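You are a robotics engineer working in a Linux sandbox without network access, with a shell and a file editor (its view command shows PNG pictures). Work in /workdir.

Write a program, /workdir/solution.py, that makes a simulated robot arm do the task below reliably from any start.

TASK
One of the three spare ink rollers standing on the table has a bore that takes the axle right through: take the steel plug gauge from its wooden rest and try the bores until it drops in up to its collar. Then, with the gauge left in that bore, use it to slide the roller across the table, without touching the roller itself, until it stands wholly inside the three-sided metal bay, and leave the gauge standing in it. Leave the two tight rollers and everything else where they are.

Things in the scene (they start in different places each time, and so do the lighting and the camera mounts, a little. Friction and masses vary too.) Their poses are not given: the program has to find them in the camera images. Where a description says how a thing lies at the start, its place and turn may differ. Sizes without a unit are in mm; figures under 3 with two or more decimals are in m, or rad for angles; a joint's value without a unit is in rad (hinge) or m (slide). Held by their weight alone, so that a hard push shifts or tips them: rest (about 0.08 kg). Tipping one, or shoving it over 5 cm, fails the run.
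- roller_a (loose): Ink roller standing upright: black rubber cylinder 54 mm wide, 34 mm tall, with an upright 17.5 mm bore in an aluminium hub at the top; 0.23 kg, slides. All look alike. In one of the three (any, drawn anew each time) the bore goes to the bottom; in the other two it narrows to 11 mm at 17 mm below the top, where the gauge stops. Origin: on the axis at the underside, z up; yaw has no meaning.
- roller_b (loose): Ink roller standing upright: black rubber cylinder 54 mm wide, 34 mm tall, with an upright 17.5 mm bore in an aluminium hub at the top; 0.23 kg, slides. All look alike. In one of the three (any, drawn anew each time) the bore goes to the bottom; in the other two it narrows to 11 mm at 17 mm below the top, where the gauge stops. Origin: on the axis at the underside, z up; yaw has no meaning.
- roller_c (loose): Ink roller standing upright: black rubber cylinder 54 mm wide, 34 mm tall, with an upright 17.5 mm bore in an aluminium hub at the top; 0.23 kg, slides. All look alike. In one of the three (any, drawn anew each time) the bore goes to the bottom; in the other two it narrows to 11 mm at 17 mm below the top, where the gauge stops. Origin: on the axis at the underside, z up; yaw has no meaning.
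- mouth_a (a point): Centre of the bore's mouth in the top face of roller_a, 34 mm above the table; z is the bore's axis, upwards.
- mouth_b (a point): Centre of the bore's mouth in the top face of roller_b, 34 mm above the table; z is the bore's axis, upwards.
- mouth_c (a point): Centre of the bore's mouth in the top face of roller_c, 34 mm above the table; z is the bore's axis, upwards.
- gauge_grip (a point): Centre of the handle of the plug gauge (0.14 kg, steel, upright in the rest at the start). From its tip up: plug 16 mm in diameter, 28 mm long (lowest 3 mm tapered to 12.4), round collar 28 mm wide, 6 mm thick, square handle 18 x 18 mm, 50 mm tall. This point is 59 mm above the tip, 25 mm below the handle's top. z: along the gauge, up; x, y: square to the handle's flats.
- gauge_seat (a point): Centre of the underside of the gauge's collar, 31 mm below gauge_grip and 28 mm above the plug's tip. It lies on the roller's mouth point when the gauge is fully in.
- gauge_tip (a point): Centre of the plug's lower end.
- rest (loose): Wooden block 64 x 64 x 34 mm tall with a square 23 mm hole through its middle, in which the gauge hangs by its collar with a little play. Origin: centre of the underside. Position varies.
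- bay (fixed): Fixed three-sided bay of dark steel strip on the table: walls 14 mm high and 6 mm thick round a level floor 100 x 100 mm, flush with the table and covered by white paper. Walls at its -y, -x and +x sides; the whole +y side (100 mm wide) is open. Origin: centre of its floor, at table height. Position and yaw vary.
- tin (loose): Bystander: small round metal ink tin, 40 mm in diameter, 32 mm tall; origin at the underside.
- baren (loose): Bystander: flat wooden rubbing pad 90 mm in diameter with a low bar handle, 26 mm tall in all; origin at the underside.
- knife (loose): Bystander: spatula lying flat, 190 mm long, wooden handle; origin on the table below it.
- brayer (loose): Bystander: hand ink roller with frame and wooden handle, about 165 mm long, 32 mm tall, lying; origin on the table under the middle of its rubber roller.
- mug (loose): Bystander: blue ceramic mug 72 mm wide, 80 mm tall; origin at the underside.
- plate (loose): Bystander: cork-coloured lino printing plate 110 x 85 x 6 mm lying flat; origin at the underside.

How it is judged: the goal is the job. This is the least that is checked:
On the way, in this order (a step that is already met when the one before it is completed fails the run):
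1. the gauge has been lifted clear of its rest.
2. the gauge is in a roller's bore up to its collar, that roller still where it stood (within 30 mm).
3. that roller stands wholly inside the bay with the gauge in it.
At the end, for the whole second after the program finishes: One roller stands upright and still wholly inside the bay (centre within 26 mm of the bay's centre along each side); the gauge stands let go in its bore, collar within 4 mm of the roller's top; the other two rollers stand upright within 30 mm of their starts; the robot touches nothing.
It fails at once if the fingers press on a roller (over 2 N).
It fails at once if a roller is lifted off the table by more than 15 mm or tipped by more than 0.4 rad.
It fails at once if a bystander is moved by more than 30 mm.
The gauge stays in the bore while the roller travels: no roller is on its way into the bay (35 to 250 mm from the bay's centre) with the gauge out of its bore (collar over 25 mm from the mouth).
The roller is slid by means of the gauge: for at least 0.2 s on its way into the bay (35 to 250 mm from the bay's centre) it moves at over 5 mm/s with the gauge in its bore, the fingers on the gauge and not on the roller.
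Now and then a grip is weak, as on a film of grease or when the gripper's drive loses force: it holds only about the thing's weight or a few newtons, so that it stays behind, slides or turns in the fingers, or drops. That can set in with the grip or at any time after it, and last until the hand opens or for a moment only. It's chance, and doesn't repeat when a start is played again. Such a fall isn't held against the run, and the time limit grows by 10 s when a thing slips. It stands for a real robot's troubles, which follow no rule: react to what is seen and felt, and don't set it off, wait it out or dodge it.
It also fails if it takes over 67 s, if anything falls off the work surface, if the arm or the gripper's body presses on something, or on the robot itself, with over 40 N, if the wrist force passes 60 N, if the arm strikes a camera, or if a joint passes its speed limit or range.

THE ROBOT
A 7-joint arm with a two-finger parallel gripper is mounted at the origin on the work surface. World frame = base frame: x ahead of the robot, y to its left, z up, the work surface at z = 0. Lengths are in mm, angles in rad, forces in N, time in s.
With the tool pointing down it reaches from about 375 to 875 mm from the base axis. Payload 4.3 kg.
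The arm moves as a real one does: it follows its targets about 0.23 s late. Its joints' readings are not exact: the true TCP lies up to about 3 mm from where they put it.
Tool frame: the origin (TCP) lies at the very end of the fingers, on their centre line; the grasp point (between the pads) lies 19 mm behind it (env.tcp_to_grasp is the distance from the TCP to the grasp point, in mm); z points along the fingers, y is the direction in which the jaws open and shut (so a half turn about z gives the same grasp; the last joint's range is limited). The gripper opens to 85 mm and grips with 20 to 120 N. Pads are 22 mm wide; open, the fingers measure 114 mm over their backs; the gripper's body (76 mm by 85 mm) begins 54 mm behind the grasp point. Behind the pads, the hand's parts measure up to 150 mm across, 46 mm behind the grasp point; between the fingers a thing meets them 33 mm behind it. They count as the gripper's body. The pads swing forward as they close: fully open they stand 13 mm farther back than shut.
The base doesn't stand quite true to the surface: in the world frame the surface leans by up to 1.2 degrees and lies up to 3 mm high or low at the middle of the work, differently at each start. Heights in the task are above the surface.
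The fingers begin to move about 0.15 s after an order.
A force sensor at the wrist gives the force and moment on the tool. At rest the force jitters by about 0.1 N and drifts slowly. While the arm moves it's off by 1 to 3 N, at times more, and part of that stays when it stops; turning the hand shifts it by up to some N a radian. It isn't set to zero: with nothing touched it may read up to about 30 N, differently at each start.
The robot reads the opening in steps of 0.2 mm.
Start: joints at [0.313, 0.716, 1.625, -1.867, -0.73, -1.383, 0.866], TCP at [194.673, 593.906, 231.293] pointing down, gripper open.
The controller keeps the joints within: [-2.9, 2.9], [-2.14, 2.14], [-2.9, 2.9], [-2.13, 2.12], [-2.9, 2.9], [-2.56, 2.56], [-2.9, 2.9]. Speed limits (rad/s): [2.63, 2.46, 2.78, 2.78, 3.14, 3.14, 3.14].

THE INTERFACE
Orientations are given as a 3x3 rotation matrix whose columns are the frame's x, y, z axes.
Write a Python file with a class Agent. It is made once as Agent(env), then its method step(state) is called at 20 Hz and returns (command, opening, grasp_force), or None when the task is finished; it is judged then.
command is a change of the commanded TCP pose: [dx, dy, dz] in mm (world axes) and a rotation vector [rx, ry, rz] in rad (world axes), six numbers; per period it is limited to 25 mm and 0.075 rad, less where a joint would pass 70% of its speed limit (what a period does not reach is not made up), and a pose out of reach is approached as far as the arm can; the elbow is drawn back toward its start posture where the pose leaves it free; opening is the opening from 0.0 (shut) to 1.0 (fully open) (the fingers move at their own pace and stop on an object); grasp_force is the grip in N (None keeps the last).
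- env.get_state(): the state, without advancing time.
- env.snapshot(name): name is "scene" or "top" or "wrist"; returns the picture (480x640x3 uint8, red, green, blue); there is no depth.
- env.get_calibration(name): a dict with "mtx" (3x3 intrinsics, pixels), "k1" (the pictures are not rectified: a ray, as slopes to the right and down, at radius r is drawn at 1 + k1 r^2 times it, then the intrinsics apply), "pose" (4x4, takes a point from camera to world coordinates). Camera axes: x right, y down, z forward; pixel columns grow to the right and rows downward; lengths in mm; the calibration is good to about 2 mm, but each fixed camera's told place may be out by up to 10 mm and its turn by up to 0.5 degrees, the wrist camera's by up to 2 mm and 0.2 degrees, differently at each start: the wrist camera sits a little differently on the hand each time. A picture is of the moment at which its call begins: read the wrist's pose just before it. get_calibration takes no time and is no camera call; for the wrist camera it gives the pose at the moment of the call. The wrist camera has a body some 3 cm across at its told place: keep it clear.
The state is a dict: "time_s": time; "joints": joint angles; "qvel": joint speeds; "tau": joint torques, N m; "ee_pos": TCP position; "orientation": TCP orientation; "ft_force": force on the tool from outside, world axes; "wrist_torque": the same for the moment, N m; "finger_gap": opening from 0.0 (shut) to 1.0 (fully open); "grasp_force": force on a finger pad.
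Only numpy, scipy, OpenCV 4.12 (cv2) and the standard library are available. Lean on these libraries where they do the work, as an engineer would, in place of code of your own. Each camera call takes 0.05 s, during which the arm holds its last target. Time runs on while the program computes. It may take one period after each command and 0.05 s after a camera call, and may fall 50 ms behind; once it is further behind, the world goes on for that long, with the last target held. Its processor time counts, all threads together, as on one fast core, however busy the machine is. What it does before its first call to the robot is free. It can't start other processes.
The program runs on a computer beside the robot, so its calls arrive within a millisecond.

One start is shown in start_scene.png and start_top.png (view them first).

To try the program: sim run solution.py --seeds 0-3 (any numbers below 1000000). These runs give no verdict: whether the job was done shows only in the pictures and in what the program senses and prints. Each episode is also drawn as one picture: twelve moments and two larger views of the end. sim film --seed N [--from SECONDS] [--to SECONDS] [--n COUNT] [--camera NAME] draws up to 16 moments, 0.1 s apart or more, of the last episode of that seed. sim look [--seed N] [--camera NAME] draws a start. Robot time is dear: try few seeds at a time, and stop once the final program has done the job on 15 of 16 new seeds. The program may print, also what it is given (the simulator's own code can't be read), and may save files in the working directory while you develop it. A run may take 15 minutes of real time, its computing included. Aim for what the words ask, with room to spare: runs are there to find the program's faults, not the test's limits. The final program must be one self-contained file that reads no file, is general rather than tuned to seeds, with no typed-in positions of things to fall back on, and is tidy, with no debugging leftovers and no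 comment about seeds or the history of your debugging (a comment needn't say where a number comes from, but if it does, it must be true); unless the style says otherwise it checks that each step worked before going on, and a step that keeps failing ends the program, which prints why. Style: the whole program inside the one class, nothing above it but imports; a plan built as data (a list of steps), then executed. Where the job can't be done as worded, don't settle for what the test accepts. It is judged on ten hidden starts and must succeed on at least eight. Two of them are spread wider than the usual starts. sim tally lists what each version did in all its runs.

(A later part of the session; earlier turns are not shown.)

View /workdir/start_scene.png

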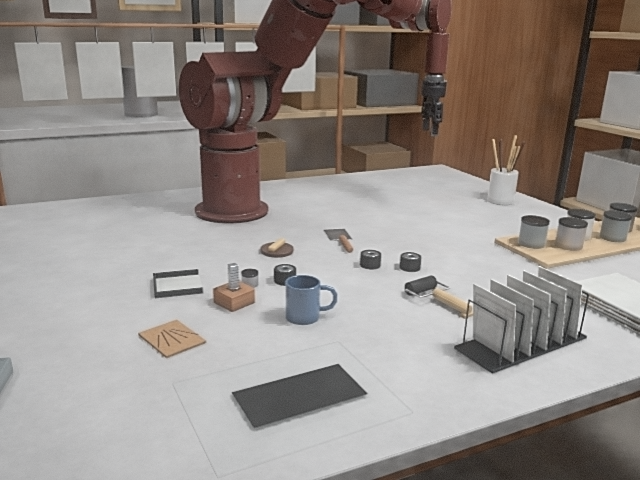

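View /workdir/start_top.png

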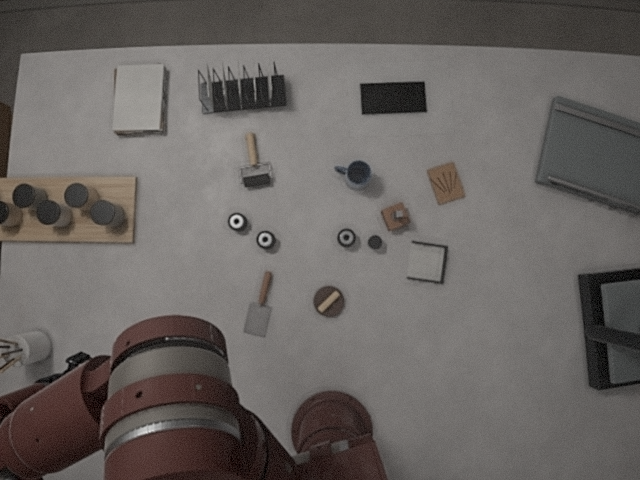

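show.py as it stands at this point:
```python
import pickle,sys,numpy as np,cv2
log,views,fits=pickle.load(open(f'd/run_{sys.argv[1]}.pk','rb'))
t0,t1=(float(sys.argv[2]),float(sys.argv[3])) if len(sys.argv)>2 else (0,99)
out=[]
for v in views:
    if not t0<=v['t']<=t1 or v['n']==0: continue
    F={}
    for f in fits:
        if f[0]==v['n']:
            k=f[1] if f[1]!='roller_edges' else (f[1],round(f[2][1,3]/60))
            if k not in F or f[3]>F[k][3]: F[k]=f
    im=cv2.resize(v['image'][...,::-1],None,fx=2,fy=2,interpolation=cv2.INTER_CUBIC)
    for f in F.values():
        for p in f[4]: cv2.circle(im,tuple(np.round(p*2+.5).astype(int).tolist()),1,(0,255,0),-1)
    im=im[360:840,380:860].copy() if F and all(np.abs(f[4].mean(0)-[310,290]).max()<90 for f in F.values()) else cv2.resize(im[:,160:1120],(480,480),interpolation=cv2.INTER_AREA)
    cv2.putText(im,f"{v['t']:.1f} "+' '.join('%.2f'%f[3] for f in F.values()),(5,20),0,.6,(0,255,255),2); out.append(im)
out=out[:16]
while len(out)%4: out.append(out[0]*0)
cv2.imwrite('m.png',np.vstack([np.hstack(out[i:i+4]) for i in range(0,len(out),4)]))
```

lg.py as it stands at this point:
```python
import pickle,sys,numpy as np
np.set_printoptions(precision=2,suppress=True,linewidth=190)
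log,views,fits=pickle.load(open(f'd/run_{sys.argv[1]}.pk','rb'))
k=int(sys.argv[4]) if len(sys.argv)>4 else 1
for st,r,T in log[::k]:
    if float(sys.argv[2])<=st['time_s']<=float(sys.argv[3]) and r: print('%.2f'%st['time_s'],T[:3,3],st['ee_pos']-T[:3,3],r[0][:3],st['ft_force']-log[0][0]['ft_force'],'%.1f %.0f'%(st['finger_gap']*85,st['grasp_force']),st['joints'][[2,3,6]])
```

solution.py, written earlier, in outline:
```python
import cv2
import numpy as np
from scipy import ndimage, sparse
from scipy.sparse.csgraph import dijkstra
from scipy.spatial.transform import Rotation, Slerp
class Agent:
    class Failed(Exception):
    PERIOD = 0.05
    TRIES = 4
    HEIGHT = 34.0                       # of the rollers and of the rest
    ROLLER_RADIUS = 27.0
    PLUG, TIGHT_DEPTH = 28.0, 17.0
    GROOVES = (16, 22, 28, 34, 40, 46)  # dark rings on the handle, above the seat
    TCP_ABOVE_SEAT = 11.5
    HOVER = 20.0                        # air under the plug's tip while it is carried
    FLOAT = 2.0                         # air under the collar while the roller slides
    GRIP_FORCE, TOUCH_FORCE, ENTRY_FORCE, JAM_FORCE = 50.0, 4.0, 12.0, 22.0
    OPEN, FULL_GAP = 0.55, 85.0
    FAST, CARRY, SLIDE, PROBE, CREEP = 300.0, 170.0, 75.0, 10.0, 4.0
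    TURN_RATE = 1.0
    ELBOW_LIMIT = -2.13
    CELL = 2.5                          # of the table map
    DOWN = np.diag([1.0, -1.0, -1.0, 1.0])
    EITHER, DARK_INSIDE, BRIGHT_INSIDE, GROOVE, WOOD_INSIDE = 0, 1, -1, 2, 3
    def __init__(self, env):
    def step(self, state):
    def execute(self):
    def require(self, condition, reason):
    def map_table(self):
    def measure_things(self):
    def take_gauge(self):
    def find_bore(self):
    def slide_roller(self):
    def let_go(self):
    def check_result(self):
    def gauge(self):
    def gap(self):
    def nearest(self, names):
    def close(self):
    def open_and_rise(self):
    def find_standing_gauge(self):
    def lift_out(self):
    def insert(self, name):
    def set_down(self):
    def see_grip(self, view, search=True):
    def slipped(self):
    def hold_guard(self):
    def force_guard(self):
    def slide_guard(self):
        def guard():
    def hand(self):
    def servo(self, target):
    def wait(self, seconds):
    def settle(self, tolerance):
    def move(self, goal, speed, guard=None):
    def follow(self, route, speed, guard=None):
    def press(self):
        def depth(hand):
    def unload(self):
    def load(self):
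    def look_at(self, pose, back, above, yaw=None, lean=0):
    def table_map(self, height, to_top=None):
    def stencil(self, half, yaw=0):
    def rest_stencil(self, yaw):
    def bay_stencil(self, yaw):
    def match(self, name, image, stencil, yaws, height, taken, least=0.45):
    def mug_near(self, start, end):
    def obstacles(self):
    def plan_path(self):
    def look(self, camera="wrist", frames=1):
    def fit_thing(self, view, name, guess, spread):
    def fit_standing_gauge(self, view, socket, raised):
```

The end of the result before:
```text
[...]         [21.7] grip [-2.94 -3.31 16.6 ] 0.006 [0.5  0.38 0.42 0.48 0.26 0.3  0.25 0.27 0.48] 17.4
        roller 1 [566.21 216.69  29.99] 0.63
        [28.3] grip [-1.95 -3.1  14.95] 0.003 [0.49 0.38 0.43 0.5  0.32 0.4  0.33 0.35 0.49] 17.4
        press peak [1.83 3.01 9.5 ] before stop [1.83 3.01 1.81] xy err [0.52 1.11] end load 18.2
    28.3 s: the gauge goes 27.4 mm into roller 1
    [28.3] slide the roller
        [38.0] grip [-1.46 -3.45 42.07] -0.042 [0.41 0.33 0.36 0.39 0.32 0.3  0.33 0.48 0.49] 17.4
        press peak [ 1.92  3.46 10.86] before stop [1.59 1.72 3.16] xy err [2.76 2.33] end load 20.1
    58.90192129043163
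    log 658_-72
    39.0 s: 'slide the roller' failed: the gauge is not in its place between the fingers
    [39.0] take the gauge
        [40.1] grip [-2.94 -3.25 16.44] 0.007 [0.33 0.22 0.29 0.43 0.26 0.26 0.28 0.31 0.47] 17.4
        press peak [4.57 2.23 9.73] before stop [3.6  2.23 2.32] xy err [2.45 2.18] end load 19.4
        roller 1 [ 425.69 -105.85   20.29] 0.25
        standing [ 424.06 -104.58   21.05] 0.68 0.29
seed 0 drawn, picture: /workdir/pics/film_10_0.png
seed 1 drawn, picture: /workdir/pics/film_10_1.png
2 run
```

```bash
cd /workdir; python3 show.py 658_-72 8 40; python3 lg.py 658_-72 28 39 5
```

View /workdir/m.png

View /workdir/pics/film_10_1.png

```text
28.10 [570.04 214.6   45.21] [-0.11  0.07  1.01] [ 0.  -0.  -0.2] [-0.1   0.18 -1.02] 17.4 49 [ 0.92 -1.98  0.8 ]
28.57 [570.04 214.6   50.58] [ 0.02  0.07 -5.  ] [-0.  -0.   0.1] [-4.3  -1.03 17.59] 17.4 52 [ 0.92 -1.98  0.8 ]
28.82 [570.09 214.69  47.58] [-0.39  0.73 -1.1 ] [0.04 0.04 0.09] [-0.11 -0.79 -2.01] 17.4 49 [ 0.92 -1.98  0.8 ]
29.07 [570.42 215.38  47.58] [-1.15  1.15  1.  ] [ 0.1   0.13 -0.02] [-0.03 -0.36 -1.71] 17.4 49 [ 0.93 -1.98  0.76]
29.32 [574.31 212.15  47.54] [-3.58  4.07  2.8 ] [ 2.54 -2.74 -0.09] [-2.39 -1.85 -1.09] 17.4 49 [ 0.98 -1.98  0.61]
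29.62 [587.77 199.29  47.4 ] [-15.51  13.37   1.02] [ 2.82 -2.54 -0.05] [0.03 2.74 0.62] 17.4 49 [ 1.02 -1.99  0.46]
29.88 [601.15 186.33  47.26] [-15.9  12.9   0.3] [ 2.65 -2.63 -0.03] [-1.09  1.05 -1.18] 17.4 49 [ 1.03 -1.97  0.4 ]
30.18 [613.65 172.53  47.14] [-13.05  13.92   0.04] [ 2.39 -2.86 -0.02] [-2.46  2.03 -0.79] 17.4 49 [ 1.03 -1.93  0.39]
30.43 [624.4  157.34  47.06] [-10.51  18.05   1.2 ] [ 1.96 -3.19 -0.04] [ 0.46  1.19 -2.35] 17.4 49 [ 1.03 -1.91  0.43]
30.73 [632.83 140.76  47.04] [-7.23 16.41  0.44] [ 1.39 -3.43 -0.01] [-2.25  3.16  0.24] 17.4 49 [ 1.02 -1.88  0.52]
30.98 [636.67 122.6   47.12] [-3.35 18.63  0.31] [ 0.31 -3.69  0.02] [ 0.01  1.09 -1.42] 17.4 49 [ 1.   -1.87  0.65]
31.27 [636.85 103.98  47.28] [-1.53 17.1  -1.91] [-0.06 -3.68  0.08] [0.39 2.76 1.36] 17.4 49 [ 0.98 -1.86  0.81]
31.52 [635.56  85.41  47.46] [ 3.53 18.24 -0.91] [-0.51 -3.66  0.05] [-0.59  2.3  -2.97] 17.4 49 [ 0.97 -1.86  0.94]
31.82 [630.45  67.57  47.71] [ 8.34 16.98 -0.26] [-1.48 -3.42  0.06] [-0.48  2.47  0.31] 17.4 49 [ 0.96 -1.87  1.09]
32.08 [621.27  51.68  48.02] [12.39 16.08 -0.43] [-2.12 -2.87  0.07] [-0.24  1.68 -3.36] 17.4 49 [ 0.94 -1.89  1.26]
32.38 [609.47  39.48  48.35] [14.73 11.27 -0.28] [-2.67 -2.11  0.07] [ 0.4   2.98 -1.94] 17.4 49 [ 0.9  -1.91  1.47]
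32.62 [593.71  30.91  48.72] [19.15  4.65 -0.48] [-3.52 -1.27  0.08] [ 0.67  1.09 -1.63] 17.4 49 [ 0.85 -1.93  1.67]
32.92 [575.81  25.84  49.11] [20.66  0.99 -0.31] [-3.69 -0.72  0.08] [ 0.85  1.27 -0.94] 17.4 49 [ 0.79 -1.97  1.88]
33.17 [557.45  22.76  49.5 ] [21.78 -0.45 -0.37] [-3.74 -0.4   0.08] [-0.25  1.27 -1.89] 17.4 49 [ 0.73 -2.    2.01]
33.48 [539.13  19.5   49.89] [18.91  3.16 -0.4 ] [-3.61 -0.88  0.08] [ 1.71  1.17 -0.51] 17.4 49 [ 0.69 -2.06  2.07]
33.73 [521.77  12.86  50.29] [16.36  8.11 -0.4 ] [-3.3  -1.63  0.08] [-0.35  1.72 -2.13] 17.4 49 [ 0.65 -2.1   1.99]
34.02 [506.46   2.48  50.7 ] [14.03 11.43 -0.29] [-2.61 -2.48  0.07] [-0.21  0.09 -1.59] 17.4 49 [ 0.55 -2.12  1.74]
34.27 [494.81 -11.54  51.07] [11.66 14.97 -0.4 ] [-1.93 -3.1   0.07] [-1.4   0.81 -1.28] 17.4 49 [ 0.45 -2.12  1.43]
34.58 [486.95 -28.38  51.4 ] [ 7.98 17.57 -0.22] [-1.24 -3.53  0.05] [-0.55  1.16 -0.82] 17.4 49 [ 0.36 -2.12  1.08]
34.83 [482.14 -46.36  51.67] [ 5.25 19.73 -0.23] [-0.72 -3.72  0.04] [-1.24  0.86 -2.04] 17.4 49 [ 0.32 -2.12  0.82]
35.12 [477.96 -64.5   51.91] [ 4.56 21.59 -0.21] [-1.09 -3.8   0.05] [-0.01  1.49 -1.57] 17.4 49 [ 0.29 -2.12  0.65]
35.38 [469.37 -80.84  52.22] [ 6.44 16.91 -0.61] [-1.8  -2.77  0.1 ] [1.08 3.57 0.28] 17.4 49 [ 0.26 -2.12  0.66]
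35.67 [455.96 -93.4   52.58] [9.8  8.35 0.42] [-2.7  -1.63 -0.04] [ 0.72  0.99 -1.4 ] 17.4 49 [ 0.21 -2.12  0.78]
35.92 [ 440.36 -102.36   52.96] [15.22  7.    0.55] [-2.69 -1.19 -0.02] [0.28 2.05 1.11] 17.4 49 [ 0.14 -2.12  0.89]
36.23 [ 434.87 -105.26   53.09] [ 8.59  4.46 -0.32] [-0.21 -0.17  0.05] [ 1.56  0.65 -0.02] 17.4 49 [ 0.07 -2.12  0.93]
36.48 [ 434.87 -105.26   53.09] [ 3.11  2.51 -0.81] [-0.11 -0.11  0.05] [ 0.52  1.18 -0.77] 17.4 49 [ 0.05 -2.12  0.91]
36.73 [ 434.87 -105.26   52.09] [1.96 1.53 0.37] [-0.08 -0.06 -0.18] [-0.15  1.66 -1.65] 17.4 49 [ 0.04 -2.12  0.9 ]
36.98 [ 434.87 -105.26   51.09] [1.57 0.87 0.89] [-0.06 -0.03 -0.19] [0.73 2.23 0.68] 17.4 49 [ 0.04 -2.12  0.89]
37.23 [ 434.87 -105.26   50.09] [1.16 0.69 0.85] [-0.04 -0.02 -0.19] [1.49 2.52 0.98] 17.4 49 [ 0.03 -2.12  0.89]
37.48 [ 434.87 -105.26   49.09] [0.82 0.4  0.94] [-0.02 -0.01 -0.2 ] [1.02 2.14 0.38] 17.4 49 [ 0.03 -2.12  0.89]
37.73 [ 434.87 -105.26   48.09] [0.82 0.38 0.98] [-0.02 -0.01 -0.2 ] [0.98 2.32 0.33] 17.4 49 [ 0.03 -2.12  0.89]
37.98 [ 434.87 -105.26   50.13] [ 0.81  0.32 -2.  ] [-0.02 -0.01  2.83] [1.95 4.57 8.8 ] 17.4 50 [ 0.03 -2.12  0.89]
38.34 [ 434.95 -105.49   49.98] [ 0.87  0.69 -1.45] [ 0.06 -0.24  0.07] [ 0.31  1.07 -1.74] 17.4 49 [ 0.03 -2.12  0.89]
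38.59 [ 427.05 -111.29   50.11] [ 4.64  5.96 -0.22] [-3.08 -1.9   0.09] [ 0.04  1.   -2.03] 17.4 49 [ 0.04 -2.11  0.87]
38.84 [ 412.65 -122.67   50.51] [19.15 12.12 -0.24] [-2.77 -2.57  0.08] [-0.23  1.53 -1.05] 17.4 49 [ 0.06 -2.09  0.78]
```

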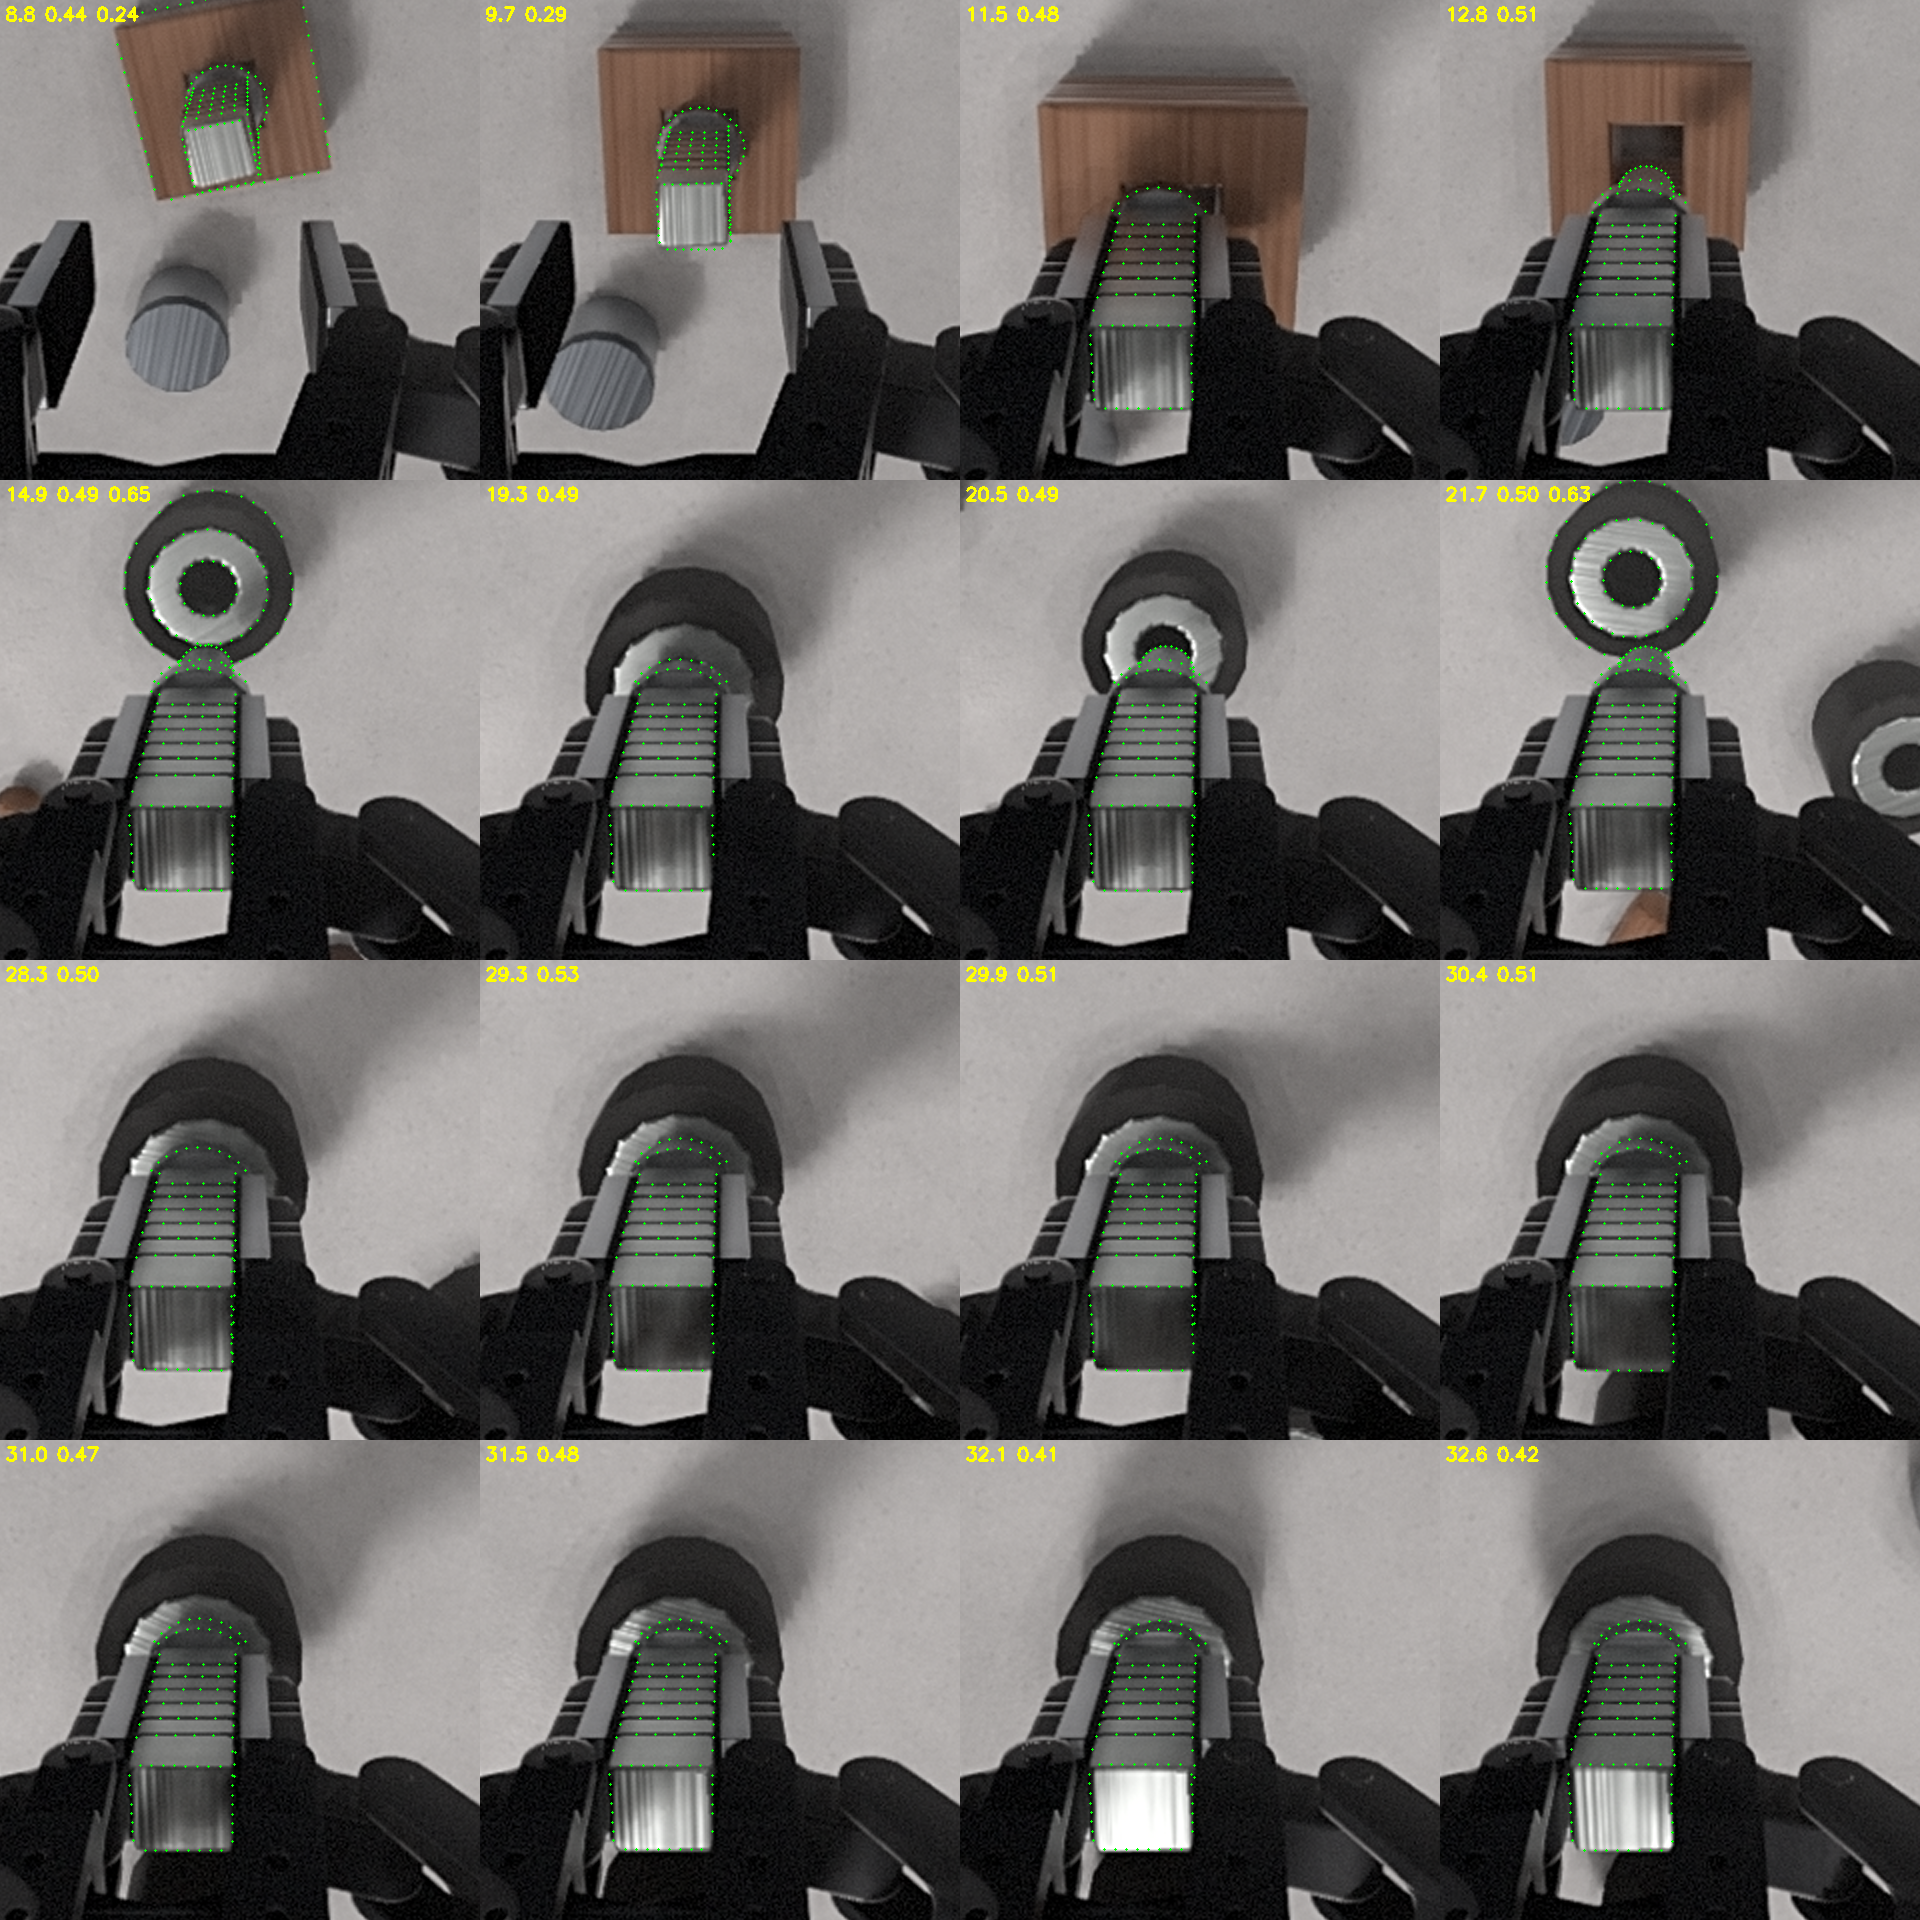

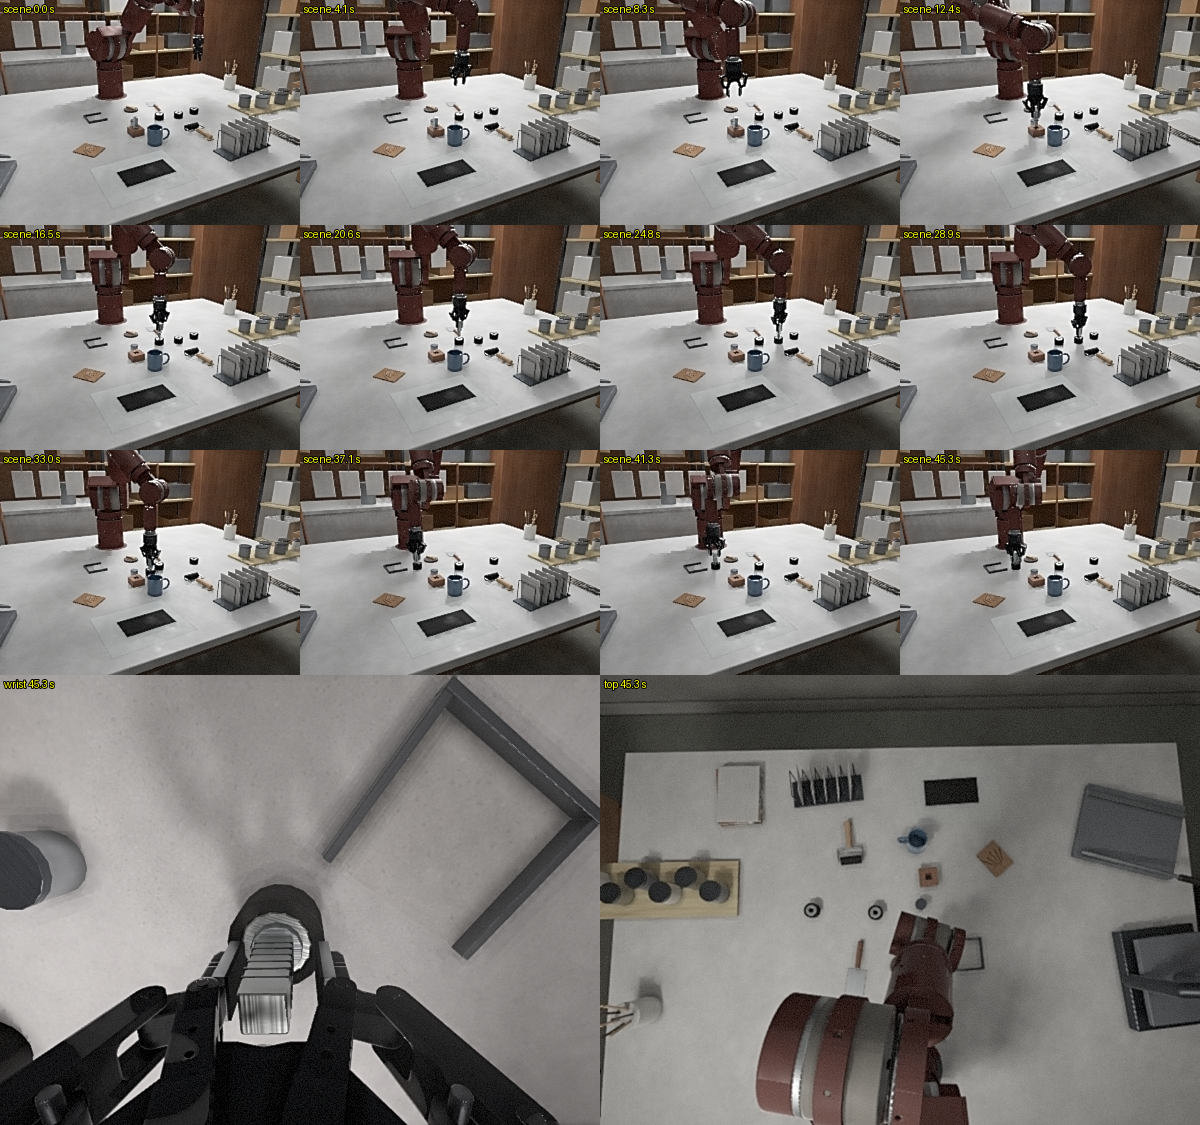

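```bash
cd /workdir; cp d/run_608_-140.pk d/keepA.pk; cp d/run_658_-72.pk d/keepB.pk; cat > t6.py <<'E'
import pickle,numpy as np,cv2,time,sys,glob
from solution import Agent
np.set_printoptions(precision=2,suppress=True,linewidth=170)
class A(Agent):
    W=8.5; TOP=0
    def held_edges(self,gauge,hand):
        def model(eye):
            e=self.gauge_edges(eye,lambda p:self.carry(gauge,p)[...,2]<self.sock)
            e=e[(e[:,2]<=6)&(e[:,0]>np.where(e[:,2]<0,-9,9))]
            w=self.W
            L=[self.line((9,w,6),(9,w,56),self.DARK_INSIDE*-1,16),self.line((9,-w,56),(9,-w,6),-1,16),self.line((9,-8,55.7),(9,8,55.7),0,8),self.line((9,-8,6),(9,8,6),0,6)]
            L+=[self.line((9,-8,z),(9,8,z),self.GROOVE,8) for z in self.GROOVES]
            if self.TOP: L+=[self.line((-8.7,-8,55.7),(-8.7,8,55.7),0,8)]
            return np.vstack([e]+L)
        return model
for W,TOP in ((8.4,0),(8.6,0),(8.6,1)):
 print('W',W,TOP)
 for r,segs in (('A',((11,14,9.2,32),(14,22,16.6,34),(26,38,12,33))),('B',((11,40,15.3,31),))):
  log,views,fits=pickle.load(open(f'd/keep{r}.pk','rb'))
  class Env:
    def get_state(s): return log[0][0]
    def get_calibration(s,n): return views[1]
  a=A(Env()); a.W=W; a.TOP=TOP
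  for t0,t1,z,sock in segs:
    R=[];M=[]
    for v in views:
      if not t0<v['t']<t1: continue
      H=[f for f in fits if f[0]==v['n'] and f[1]=='<lambda>']
      if not H: continue
      if r=='A' and v['t']<12 or 1:
        v['image']=v['image'].astype(np.float32); a.sock=sock
        st=min(log,key=lambda l:abs(l[0]['time_s']-v['t']))[0]; 
        if 'mt' not in dir(a):
            T=np.eye(4);T[:3,:3]=st['orientation'];T[:3,3]=st['ee_pos']; a.mt=np.linalg.inv(v['pose'])@T
        hand=v['pose']@a.mt; Q=[]
        for dz in (0,-6,6,12,18,24,30):
            g=hand@a.frame((0,-2,z+dz))@a.DOWN; Q.append(a.fit(v,a.held_edges(g,hand),g,(1.5,1.2,1.5,0,.03,0),1.2))
        p=Q[0][0]; p,q=a.fit(v,a.held_edges(p,hand),p,(.7,.5,1,0,.015,0),.7); g=np.linalg.inv(hand)@p
        R.append([*a.carry(g,np.array([0,0,-28]))-[0,0,28],g[0,2]*100,q]); M.append(q-max(x[1] for x in Q[1:] if abs((np.linalg.inv(hand)@x[0])[2,3]-g[2,3])>3))
    R=np.array(R); print(r,z,len(R),R.mean(0),R.std(0),'first',R[:4,2],'minq',R[:,4].min().round(2),'margin',np.sort(M)[:4])
E
python3 t6.py
```

```text
W 8.4 0
A 9.2 2 [ 0.63 -1.14  8.64  1.27  0.44] [0.02 0.1  0.33 0.28 0.01] first [8.31 8.97] minq 0.43 margin [0.03 0.03]
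A 16.6 3 [ 1.16 -0.63 13.68  1.49  0.47] [0.08 0.06 0.23 0.19 0.01] first [13.41 13.98 13.66] minq 0.46 margin [-0.07  0.1   0.11]
A 12 17 [ 1.22 -0.73  9.36 -0.    0.45] [0.53 0.11 0.64 0.5  0.03] first [8.78 8.36 9.87 9.92] minq 0.41 margin [-0.03  0.    0.01  0.01]
B 15.3 22 [-1.21 -2.74 12.05  1.67  0.45] [0.29 0.06 0.37 0.34 0.02] first [11.84 11.82 11.67 11.71] minq 0.41 margin [-0.08 -0.07 -0.07 -0.07]
W 8.6 0
A 9.2 2 [ 0.93 -0.79  7.68  1.62  0.49] [0.29 0.03 0.43 0.06 0.02] first [8.11 7.26] minq 0.47 margin [0.03 0.07]
A 16.6 3 [ 1.12 -0.71 13.86  1.41  0.52] [0.09 0.   0.03 0.12 0.01] first [13.82 13.89 13.88] minq 0.51 margin [0.06 0.09 0.1 ]
A 12 17 [ 0.98 -0.72 10.13 -0.29  0.49] [0.46 0.04 0.39 0.52 0.02] first [ 9.76  9.72 10.59 10.79] minq 0.46 margin [0.02 0.03 0.04 0.05]
B 15.3 22 [-1.35 -2.85 12.5   1.51  0.5 ] [0.25 0.03 0.35 0.39 0.03] first [12.36 12.56 12.14 11.99] minq 0.45 margin [0.04 0.05 0.05 0.05]
W 8.6 1
A 9.2 2 [ 1.03 -0.75  7.39  1.72  0.51] [0.15 0.   0.06 0.14 0.01] first [7.45 7.32] minq 0.5 margin [0.08 0.1 ]
A 16.6 3 [ 0.95 -0.73 14.21  1.41  0.54] [0.08 0.01 0.03 0.14 0.01] first [14.2  14.26 14.18] minq 0.53 margin [0.1  0.14 0.17]
A 12 17 [ 1.06 -0.71 10.   -0.3   0.5 ] [0.49 0.05 0.5  0.55 0.03] first [ 9.77  9.46 10.61 10.22] minq 0.46 margin [0.05 0.06 0.07 0.08]
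B 15.3 22 [-1.29 -2.84 12.28  1.6   0.52] [0.34 0.06 0.71 0.45 0.03] first [12.78 12.02 11.52 11.37] minq 0.46 margin [0.01 0.01 0.07 0.08]
```

```bash
cd /workdir; sed -i 's/((8.4,0),(8.6,0),(8.6,1))/((8.8,0),(8.8,1),(9.0,0),(9.0,1))/; s/-8.7/-8.9/g; s/55.7/55.9/g' t6.py; python3 t6.py
```

```text
W 8.8 0
A 9.2 2 [ 0.59 -0.87  9.1   0.92  0.51] [0.25 0.02 0.31 0.09 0.02] first [9.41 8.8 ] minq 0.49 margin [0.03 0.06]
A 16.6 3 [ 0.56 -0.85 15.51  0.92  0.55] [0.06 0.01 0.05 0.13 0.01] first [15.49 15.58 15.45] minq 0.53 margin [0.05 0.07 0.07]
A 12 17 [ 0.63 -0.82 11.7  -1.12  0.51] [0.45 0.03 0.34 0.5  0.03] first [11.49 11.42 12.13 12.25] minq 0.47 margin [0.01 0.02 0.02 0.02]
B 15.3 22 [-1.82 -3.   14.    0.95  0.52] [0.24 0.02 0.35 0.35 0.03] first [13.77 13.98 13.6  13.52] minq 0.47 margin [0.01 0.02 0.04 0.04]
W 8.8 1
A 9.2 2 [ 0.63 -0.84  8.89  1.04  0.53] [0.14 0.01 0.04 0.14 0.01] first [8.93 8.85] minq 0.51 margin [0.06 0.12]
A 16.6 3 [ 0.47 -0.86 15.81  0.84  0.56] [0.06 0.01 0.02 0.11 0.01] first [15.77 15.83 15.81] minq 0.55 margin [0.1  0.15 0.17]
A 12 17 [ 0.66 -0.81 11.61 -1.08  0.52] [0.46 0.04 0.49 0.51 0.03] first [11.42 11.1  12.24 11.81] minq 0.48 margin [0.04 0.05 0.05 0.06]
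B 15.3 22 [-1.78 -2.99 13.85  1.01  0.53] [0.31 0.05 0.65 0.35 0.03] first [14.35 13.58 13.14 13.02] minq 0.48 margin [0.03 0.05 0.05 0.06]
W 9.0 0
A 9.2 2 [ 0.16 -0.96 10.61  0.29  0.51] [0.19 0.   0.19 0.1  0.02] first [10.8  10.42] minq 0.48 margin [0.03 0.09]
A 16.6 3 [ 0.03 -0.98 17.3   0.27  0.55] [0.08 0.01 0.04 0.15 0.01] first [17.32 17.35 17.25] minq 0.53 margin [0.04 0.1  0.13]
A 12 17 [ 0.22 -0.91 13.24 -1.8   0.51] [0.44 0.03 0.26 0.52 0.03] first [13.14 13.15 13.62 13.72] minq 0.46 margin [-0.    0.    0.    0.01]
B 15.3 22 [-2.31 -3.16 15.65  0.29  0.53] [0.25 0.02 0.29 0.39 0.03] first [15.4  15.56 15.35 15.23] minq 0.47 margin [0.03 0.04 0.04 0.05]
W 9.0 1
A 9.2 2 [ 0.53 -0.85  9.43  0.7   0.51] [0.1  0.04 0.09 0.2  0.02] first [9.33 9.52] minq 0.49 margin [0.02 0.04]
A 16.6 3 [ 0.3  -0.93 16.51  0.47  0.56] [0.06 0.   0.01 0.08 0.01] first [16.52 16.5  16.51] minq 0.55 margin [0.06 0.06 0.06]
A 12 17 [ 0.5  -0.83 12.38 -1.55  0.51] [0.45 0.04 0.5  0.5  0.03] first [12.15 12.03 13.   12.76] minq 0.46 margin [-0.02  0.    0.01  0.01]
B 15.3 22 [-1.99 -3.1  14.73  0.54  0.52] [0.38 0.06 0.65 0.34 0.03] first [15.16 14.81 14.11 14.22] minq 0.47 margin [-0.01 -0.   -0.    0.01]
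```

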